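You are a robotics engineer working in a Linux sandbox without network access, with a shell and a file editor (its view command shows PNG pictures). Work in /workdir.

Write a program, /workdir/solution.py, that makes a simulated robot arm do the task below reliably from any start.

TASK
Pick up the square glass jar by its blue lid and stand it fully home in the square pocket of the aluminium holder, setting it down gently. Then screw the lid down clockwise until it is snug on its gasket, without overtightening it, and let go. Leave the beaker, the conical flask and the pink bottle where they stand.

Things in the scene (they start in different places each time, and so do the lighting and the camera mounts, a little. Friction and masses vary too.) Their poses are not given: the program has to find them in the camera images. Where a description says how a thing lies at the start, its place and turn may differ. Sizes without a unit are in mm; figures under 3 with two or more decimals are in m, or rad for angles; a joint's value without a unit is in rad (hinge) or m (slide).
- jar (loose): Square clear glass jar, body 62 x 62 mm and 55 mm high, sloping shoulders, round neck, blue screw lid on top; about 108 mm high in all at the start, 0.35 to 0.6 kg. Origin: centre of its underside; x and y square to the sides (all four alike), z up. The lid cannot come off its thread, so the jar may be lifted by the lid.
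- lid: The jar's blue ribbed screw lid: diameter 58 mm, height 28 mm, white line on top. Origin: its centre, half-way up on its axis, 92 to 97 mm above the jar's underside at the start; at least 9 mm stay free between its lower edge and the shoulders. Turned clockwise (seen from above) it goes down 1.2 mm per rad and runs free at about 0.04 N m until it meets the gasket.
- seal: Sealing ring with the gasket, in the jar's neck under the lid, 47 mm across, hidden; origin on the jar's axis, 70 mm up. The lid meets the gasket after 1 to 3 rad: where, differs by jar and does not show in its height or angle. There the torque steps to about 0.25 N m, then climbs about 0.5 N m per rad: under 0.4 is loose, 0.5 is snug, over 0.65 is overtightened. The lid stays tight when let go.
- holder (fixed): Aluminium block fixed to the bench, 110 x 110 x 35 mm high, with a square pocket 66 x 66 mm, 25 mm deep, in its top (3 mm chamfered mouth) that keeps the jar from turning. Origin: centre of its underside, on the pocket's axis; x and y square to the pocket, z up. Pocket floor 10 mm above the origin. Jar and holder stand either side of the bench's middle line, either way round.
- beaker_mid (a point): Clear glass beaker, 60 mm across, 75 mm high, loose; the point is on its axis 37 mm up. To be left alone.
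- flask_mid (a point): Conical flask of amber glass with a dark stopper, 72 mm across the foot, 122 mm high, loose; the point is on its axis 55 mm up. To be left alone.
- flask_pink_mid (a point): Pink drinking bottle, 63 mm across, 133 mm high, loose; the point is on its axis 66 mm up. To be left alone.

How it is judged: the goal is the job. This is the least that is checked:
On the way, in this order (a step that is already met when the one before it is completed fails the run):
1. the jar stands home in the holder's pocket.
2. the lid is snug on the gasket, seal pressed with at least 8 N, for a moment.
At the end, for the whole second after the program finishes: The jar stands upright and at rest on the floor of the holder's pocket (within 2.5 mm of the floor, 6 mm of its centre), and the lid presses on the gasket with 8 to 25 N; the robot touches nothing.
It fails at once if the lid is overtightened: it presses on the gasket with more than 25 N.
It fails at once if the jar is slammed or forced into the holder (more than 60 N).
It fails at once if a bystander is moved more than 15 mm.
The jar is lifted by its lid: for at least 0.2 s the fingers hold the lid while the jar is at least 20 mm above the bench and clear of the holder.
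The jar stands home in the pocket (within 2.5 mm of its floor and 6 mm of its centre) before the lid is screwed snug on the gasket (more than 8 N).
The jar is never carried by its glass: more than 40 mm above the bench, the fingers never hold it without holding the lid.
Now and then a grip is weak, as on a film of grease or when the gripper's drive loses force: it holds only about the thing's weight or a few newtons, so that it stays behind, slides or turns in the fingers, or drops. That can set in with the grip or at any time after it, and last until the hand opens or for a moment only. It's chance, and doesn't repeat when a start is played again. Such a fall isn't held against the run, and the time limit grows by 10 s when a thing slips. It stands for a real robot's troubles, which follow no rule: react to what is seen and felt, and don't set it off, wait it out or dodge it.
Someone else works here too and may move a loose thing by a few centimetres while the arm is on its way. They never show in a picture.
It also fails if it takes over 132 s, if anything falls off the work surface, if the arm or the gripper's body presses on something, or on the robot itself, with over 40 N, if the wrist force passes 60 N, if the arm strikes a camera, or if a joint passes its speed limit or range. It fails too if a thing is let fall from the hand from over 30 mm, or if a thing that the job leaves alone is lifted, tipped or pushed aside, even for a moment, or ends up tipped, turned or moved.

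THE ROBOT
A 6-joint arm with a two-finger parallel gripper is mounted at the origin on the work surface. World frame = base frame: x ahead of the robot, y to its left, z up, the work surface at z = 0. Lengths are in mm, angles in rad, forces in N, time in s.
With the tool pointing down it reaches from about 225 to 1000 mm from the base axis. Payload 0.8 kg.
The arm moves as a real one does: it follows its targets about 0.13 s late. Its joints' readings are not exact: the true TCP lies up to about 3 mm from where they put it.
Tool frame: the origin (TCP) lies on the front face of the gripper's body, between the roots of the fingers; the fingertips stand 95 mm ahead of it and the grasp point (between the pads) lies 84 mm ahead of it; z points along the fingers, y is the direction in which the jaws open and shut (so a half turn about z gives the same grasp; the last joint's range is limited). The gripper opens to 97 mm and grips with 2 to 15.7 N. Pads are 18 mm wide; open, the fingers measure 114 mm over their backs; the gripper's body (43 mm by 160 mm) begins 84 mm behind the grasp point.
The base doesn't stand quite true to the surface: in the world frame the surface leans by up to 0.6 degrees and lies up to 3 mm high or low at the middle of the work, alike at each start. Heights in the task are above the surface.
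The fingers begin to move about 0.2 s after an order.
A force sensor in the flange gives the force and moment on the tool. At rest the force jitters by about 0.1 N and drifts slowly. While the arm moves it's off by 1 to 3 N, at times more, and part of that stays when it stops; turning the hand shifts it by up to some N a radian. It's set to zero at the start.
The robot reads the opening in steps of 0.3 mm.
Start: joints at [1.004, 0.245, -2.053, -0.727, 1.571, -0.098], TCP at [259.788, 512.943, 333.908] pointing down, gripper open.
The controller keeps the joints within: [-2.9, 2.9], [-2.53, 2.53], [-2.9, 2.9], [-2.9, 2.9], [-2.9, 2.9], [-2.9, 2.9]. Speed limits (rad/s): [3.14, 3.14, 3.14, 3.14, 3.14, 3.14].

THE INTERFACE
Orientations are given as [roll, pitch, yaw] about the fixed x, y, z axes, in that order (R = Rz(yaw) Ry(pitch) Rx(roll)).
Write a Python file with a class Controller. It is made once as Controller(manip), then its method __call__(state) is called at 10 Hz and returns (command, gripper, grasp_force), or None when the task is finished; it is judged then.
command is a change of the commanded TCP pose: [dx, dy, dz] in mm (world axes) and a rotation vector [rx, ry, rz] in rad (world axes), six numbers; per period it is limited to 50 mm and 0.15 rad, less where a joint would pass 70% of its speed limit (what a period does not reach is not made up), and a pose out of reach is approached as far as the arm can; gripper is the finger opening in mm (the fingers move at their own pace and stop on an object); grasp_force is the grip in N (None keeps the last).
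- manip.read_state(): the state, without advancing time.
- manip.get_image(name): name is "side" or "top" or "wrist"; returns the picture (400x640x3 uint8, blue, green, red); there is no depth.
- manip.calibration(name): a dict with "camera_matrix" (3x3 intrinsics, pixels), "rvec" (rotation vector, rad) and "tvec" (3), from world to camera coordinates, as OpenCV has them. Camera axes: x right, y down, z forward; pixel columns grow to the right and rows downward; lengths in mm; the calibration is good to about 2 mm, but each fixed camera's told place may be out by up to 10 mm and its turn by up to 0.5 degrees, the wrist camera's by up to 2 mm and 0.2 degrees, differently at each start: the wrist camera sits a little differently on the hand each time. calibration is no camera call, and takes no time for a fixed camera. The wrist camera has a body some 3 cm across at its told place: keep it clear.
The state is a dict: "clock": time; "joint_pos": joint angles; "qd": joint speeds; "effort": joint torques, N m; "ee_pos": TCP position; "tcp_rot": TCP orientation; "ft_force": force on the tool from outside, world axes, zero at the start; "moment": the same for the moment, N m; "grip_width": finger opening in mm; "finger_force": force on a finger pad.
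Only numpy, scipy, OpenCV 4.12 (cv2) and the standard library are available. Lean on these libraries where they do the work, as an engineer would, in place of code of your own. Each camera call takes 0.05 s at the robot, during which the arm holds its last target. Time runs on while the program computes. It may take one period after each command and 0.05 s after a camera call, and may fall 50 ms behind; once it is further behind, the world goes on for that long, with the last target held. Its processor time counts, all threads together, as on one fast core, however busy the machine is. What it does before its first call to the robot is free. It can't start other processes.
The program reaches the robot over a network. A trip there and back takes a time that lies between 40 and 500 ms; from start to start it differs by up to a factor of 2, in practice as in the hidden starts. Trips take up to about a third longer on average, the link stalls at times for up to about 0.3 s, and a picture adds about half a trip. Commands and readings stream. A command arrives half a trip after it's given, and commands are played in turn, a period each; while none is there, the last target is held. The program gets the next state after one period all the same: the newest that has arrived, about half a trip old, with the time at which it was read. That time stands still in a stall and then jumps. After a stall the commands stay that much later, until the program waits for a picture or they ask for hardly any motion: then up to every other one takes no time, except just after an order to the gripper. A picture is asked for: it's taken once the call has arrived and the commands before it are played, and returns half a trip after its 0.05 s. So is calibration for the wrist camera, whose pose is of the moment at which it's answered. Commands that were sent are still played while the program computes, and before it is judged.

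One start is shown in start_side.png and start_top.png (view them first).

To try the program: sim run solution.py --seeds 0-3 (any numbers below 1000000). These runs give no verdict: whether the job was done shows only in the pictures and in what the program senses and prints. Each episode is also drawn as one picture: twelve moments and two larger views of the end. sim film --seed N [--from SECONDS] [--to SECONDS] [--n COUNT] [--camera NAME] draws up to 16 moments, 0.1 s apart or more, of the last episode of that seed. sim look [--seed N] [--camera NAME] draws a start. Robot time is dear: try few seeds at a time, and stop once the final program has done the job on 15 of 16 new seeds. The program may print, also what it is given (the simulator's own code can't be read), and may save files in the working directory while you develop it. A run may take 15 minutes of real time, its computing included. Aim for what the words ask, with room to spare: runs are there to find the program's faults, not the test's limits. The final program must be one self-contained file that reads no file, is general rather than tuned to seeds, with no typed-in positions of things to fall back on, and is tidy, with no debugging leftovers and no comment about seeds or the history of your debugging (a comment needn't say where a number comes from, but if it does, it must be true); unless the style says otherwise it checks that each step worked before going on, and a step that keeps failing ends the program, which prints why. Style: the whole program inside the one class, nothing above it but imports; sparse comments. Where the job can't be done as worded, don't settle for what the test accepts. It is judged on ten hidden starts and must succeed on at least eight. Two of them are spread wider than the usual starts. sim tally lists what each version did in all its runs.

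View /workdir/start_side.png

View /workdir/start_top.png

```bash
cd /workdir; ls -la; sim --help; sim run --help; sim look --help; sim film --help; nproc; python3 -V
```

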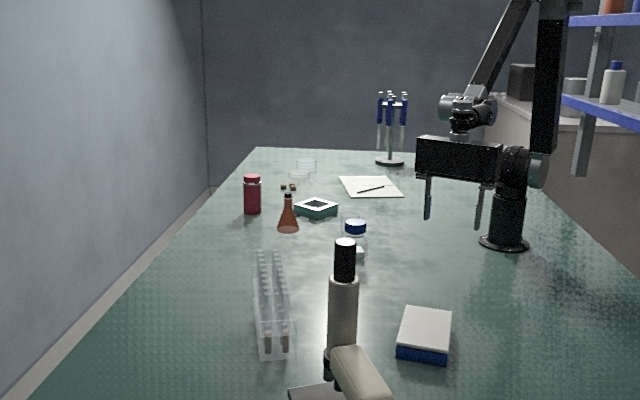

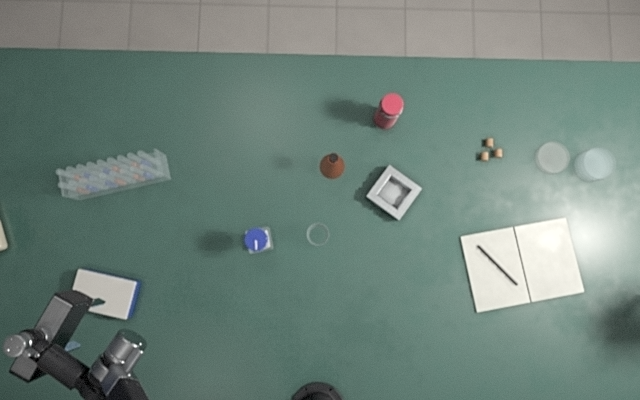

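```text
total 680
drwxr-xr-x  3 agent agent   4096 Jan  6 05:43 .
drwxr-xr-x 23 root  root    4096 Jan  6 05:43 ..
drwxr-xr-x  2 agent agent   4096 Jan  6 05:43 pics
-rw-r--r--  1 agent agent 354286 Jan  1  1970 start_side.png
-rw-r--r--  1 agent agent 324978 Jan  1  1970 start_top.png
usage: sim [-h] {run,look,film,tally} ...

positional arguments:
  {run,look,film,tally}

options:
  -h, --help            show this help message and exit
usage: sim run [-h] [--seeds SEEDS] [--film] program

positional arguments:
  program

options:
  -h, --help     show this help message and exit
  --seeds SEEDS
  --film
usage: sim look [-h] [--seed SEED] [--camera CAMERA]

options:
  -h, --help       show this help message and exit
  --seed SEED
  --camera CAMERA
usage: sim film [-h] [--seed SEED] [--from START] [--to STOP] [--n N]
                [--camera CAMERA]

options:
  -h, --help       show this help message and exit
  --seed SEED
  --from START
  --to STOP
  --n N
  --camera CAMERA
4
Python 3.13.15
```

```bash
cd /workdir; for s in 0 1 2 3 4 5; do sim look --seed $s --camera top; done; sim look --seed 0 --camera wrist; sim look --seed 1; ls pics; sim tally
```

```text
picture: /workdir/pics/look_1.png
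picture: /workdir/pics/look_2.png
picture: /workdir/pics/look_3.png
picture: /workdir/pics/look_4.png
picture: /workdir/pics/look_5.png
picture: /workdir/pics/look_6.png
picture: /workdir/pics/look_7.png
picture: /workdir/pics/look_8.png
look_1.png
look_2.png
look_3.png
look_4.png
look_5.png
look_6.png
look_7.png
look_8.png
no runs yet
```

```bash
cd /workdir; python3 -c "
import cv2,numpy as np
I=[cv2.imread(f'pics/look_{i}.png') for i in range(1,9)]
print([i.shape for i in I])
I=[cv2.resize(i,(640,400)) for i in I]
cv2.imwrite('m.png',np.vstack([np.hstack(I[i:i+2]) for i in range(0,8,2)]))"
```

View /workdir/m.png

```text
[(400, 640, 3), (400, 640, 3), (400, 640, 3), (400, 640, 3), (400, 640, 3), (400, 640, 3), (400, 640, 3), (400, 640, 3)]
```

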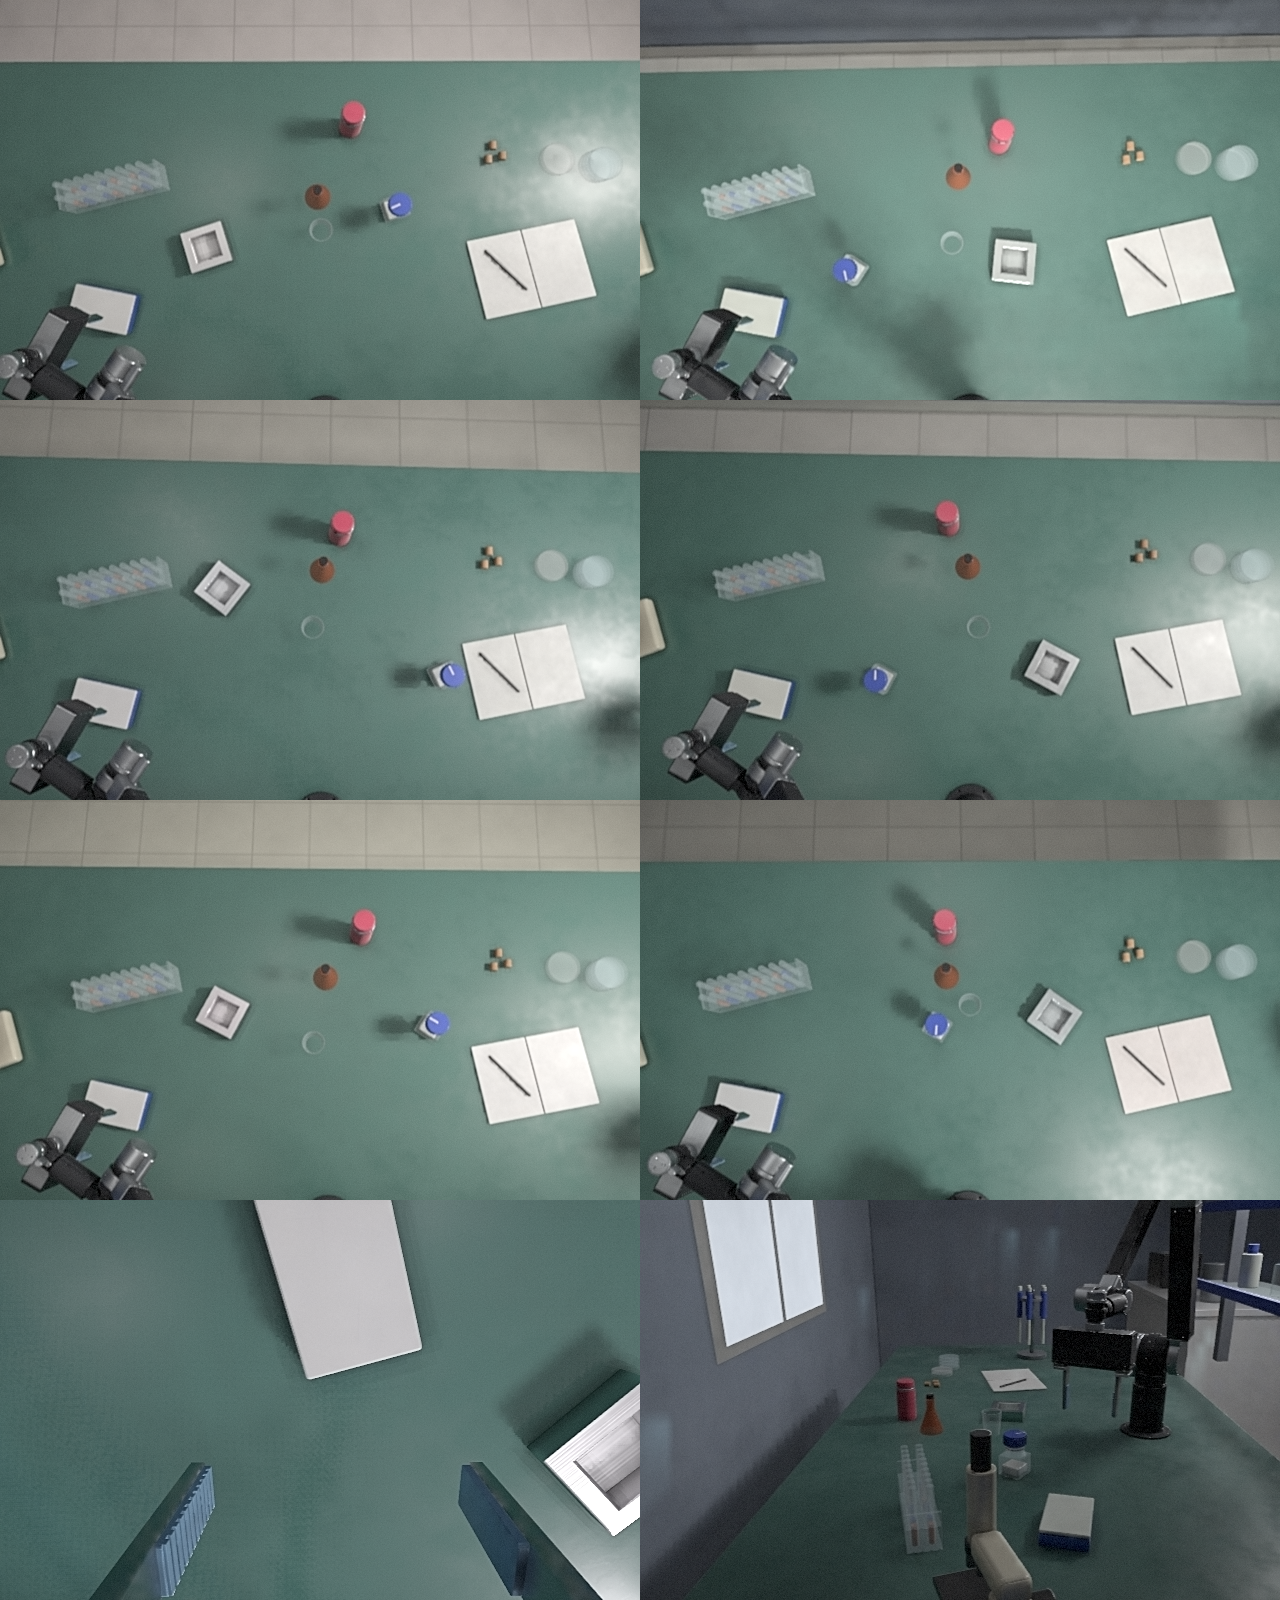

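```bash
cd /workdir; mkdir -p d; cat > probe.py <<'E'
import numpy as np, cv2, pickle
class Controller:
    def __init__(s,m):
        s.m=m; s.n=0
    def __call__(s,st):
        np.set_printoptions(precision=3,suppress=True)
        if s.n==0:
            print(st)
            for c in ['top','side','wrist']:
                k=s.m.calibration(c); R=cv2.Rodrigues(np.array(k['rvec'],float))[0]
                print(c,k,R,-R.T@np.array(k['tvec']).ravel(), s.m.read_state()['clock'])
        s.n+=1
        print(st['clock'],st['ee_pos'],st['ft_force'],st['moment'],st['grip_width'],st['finger_force'])
        if s.n>22: return None
        return [0,0,10 if 3<s.n<8 else 0,0,0,0],97 if s.n<4 else 40,10
E
sim run probe.py --seeds 0
```

```text
seed 0: ran (3.94 s)
  peaks (forces smoothed over 0.04 s; joint_speed as a share of its limit): {'wrist_N': 0.79, 'joint_speed': 0.09}
  printed:
    {'clock': 0.0, 'joint_pos': array([ 1.004,  0.246, -2.053, -0.726,  1.571, -0.098]), 'qd': array([ 0.   , -0.   , -0.001,  0.   , -0.001, -0.   ]), 'effort': array([ -0.065, -13.441,   8.019,  -1.516,  -0.004,   0.008]), 'ee_pos': array([259.626, 512.678, 333.144]), 'tcp_rot': array([-3.141,  0.002,  1.102]), 'ft_force': array([0., 0., 0.]), 'moment': array([-0.   , -0.001,  0.   ]), 'finger_force': 0.0, 'grip_width': 96.496}
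    top {'camera_matrix': array([[441.531,   0.   , 317.572],
           [  0.   , 441.531, 200.147],
           [  0.   ,   0.   ,   1.   ]]), 'rvec': array([ 2.144, -2.165,  0.154]), 'tvec': array([  22.635,  588.877, 1145.867])} [[-0.01  -1.     0.006]
     [-0.991  0.009 -0.135]
     [ 0.135 -0.007 -0.991]] [ 428.514   25.634 1214.915] 0.0
    side {'camera_matrix': array([[539.164,   0.   , 316.033],
           [  0.   , 539.164, 206.348],
           [  0.   ,   0.   ,   1.   ]]), 'rvec': array([ 0.151, -2.514,  1.82 ]), 'tvec': array([ 580.086,   97.158, 1640.367])} [[-0.995 -0.099  0.029]
     [-0.059  0.309 -0.949]
     [ 0.085 -0.946 -0.313]] [ 443.291 1578.951  589.195] 0.0
    wrist {'camera_matrix': array([[429.777,   0.   , 325.25 ],
           [  0.   , 429.777, 199.496],
           [  0.   ,   0.   ,   1.   ]]), 'rvec': array([-2.774,  0.663,  0.098]), 'tvec': array([  4.445, 510.329, 563.638])} [[ 0.892 -0.452  0.   ]
     [-0.433 -0.853  0.292]
     [-0.132 -0.26  -0.956]] [291.093 584.062 390.231] 0.1417
    0.0 [259.626 512.678 333.144] [0. 0. 0.] [-0.    -0.001  0.   ] 96.496 0.0
    0.2333 [259.609 512.671 333.122] [-0.053 -0.055 -0.088] [-0.003  0.01  -0.005] 96.496 0.0
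    0.325 [259.617 512.675 333.126] [-0.057  0.203  0.074] [-0.006 -0.003 -0.003] 96.496 0.0
    0.4083 [259.622 512.679 333.133] [-0.326 -0.201  0.082] [-0.005 -0.002  0.   ] 96.496 0.0
    0.5083 [259.602 512.682 333.122] [-0.029  0.04  -0.214] [-0.003  0.005 -0.001] 96.496 0.0
    0.625 [259.613 512.683 333.147] [-0.148  0.015 -0.074] [-0.001 -0.011 -0.001] 96.496 0.0
    0.7167 [259.608 512.679 333.154] [0.034 0.099 0.116] [0.002 0.005 0.011] 96.496 0.0
    0.8167 [259.321 512.186 332.703] [-0.398 -0.18  -0.476] [ 0.011  0.002 -0.005] 96.496 0.0
    0.95 [259.124 511.894 342.111] [-0.453 -0.705 -0.946] [-0.009  0.007  0.001] 93.24 0.0
    1.0417 [259.572 512.622 353.821] [-0.3    0.431  0.034] [ 0.021  0.005 -0.006] 81.696 0.0
    1.1083 [259.717 512.831 361.741] [ 0.084  0.383 -1.005] [-0.006 -0.006  0.003] 72.22399999999999 0.0
    1.1917 [259.832 513.011 370.387] [-0.147  0.159 -0.031] [ 0.007 -0.     0.002] 59.791999999999994 0.0
    1.3417 [259.785 512.932 374.318] [-0.006 -0.093 -0.698] [-0.019  0.018  0.006] 41.736 0.0
    1.4417 [259.724 512.835 374.193] [-0.332  0.06  -0.549] [ 0.002  0.008 -0.013] 40.256 0.0
    1.525 [259.723 512.833 374.178] [-0.353  0.029 -0.131] [ 0.    -0.002  0.003] 39.959999999999994 0.0
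    1.6167 [259.699 512.827 374.171] [-0.189 -0.149 -0.278] [ 0.007 -0.006  0.005] 39.959999999999994 0.0
    1.7083 [259.72  512.827 374.17 ] [ 0.017  0.167 -0.09 ] [ 0.008 -0.003  0.008] 39.959999999999994 0.0
    1.8083 [259.701 512.828 374.187] [ 0.04   0.305 -0.269] [ 0.007  0.004 -0.009] 39.959999999999994 0.0
    1.9 [259.703 512.831 374.187] [ 0.096  0.469 -0.292] [-0.    -0.005  0.001] 39.959999999999994 0.0
    2.0 [259.711 512.849 374.191] [-0.057 -0.12  -0.005] [ 0.007 -0.    -0.003] 39.959999999999994 0.0
    2.1 [259.713 512.822 374.163] [ 0.022  0.058 -0.286] [0.004 0.007 0.001] 39.959999999999994 0.0
    2.2333 [259.707 512.821 374.173] [-0.096  0.373 -0.444] [ 0.014 -0.005 -0.005] 39.959999999999994 0.0
    2.35 [259.725 512.828 374.163] [ 0.001 -0.031  0.029] [-0.006  0.008 -0.01 ] 39.959999999999994 0.0
seed 0 drawn, picture: /workdir/pics/film_1_0.png
1 run
```

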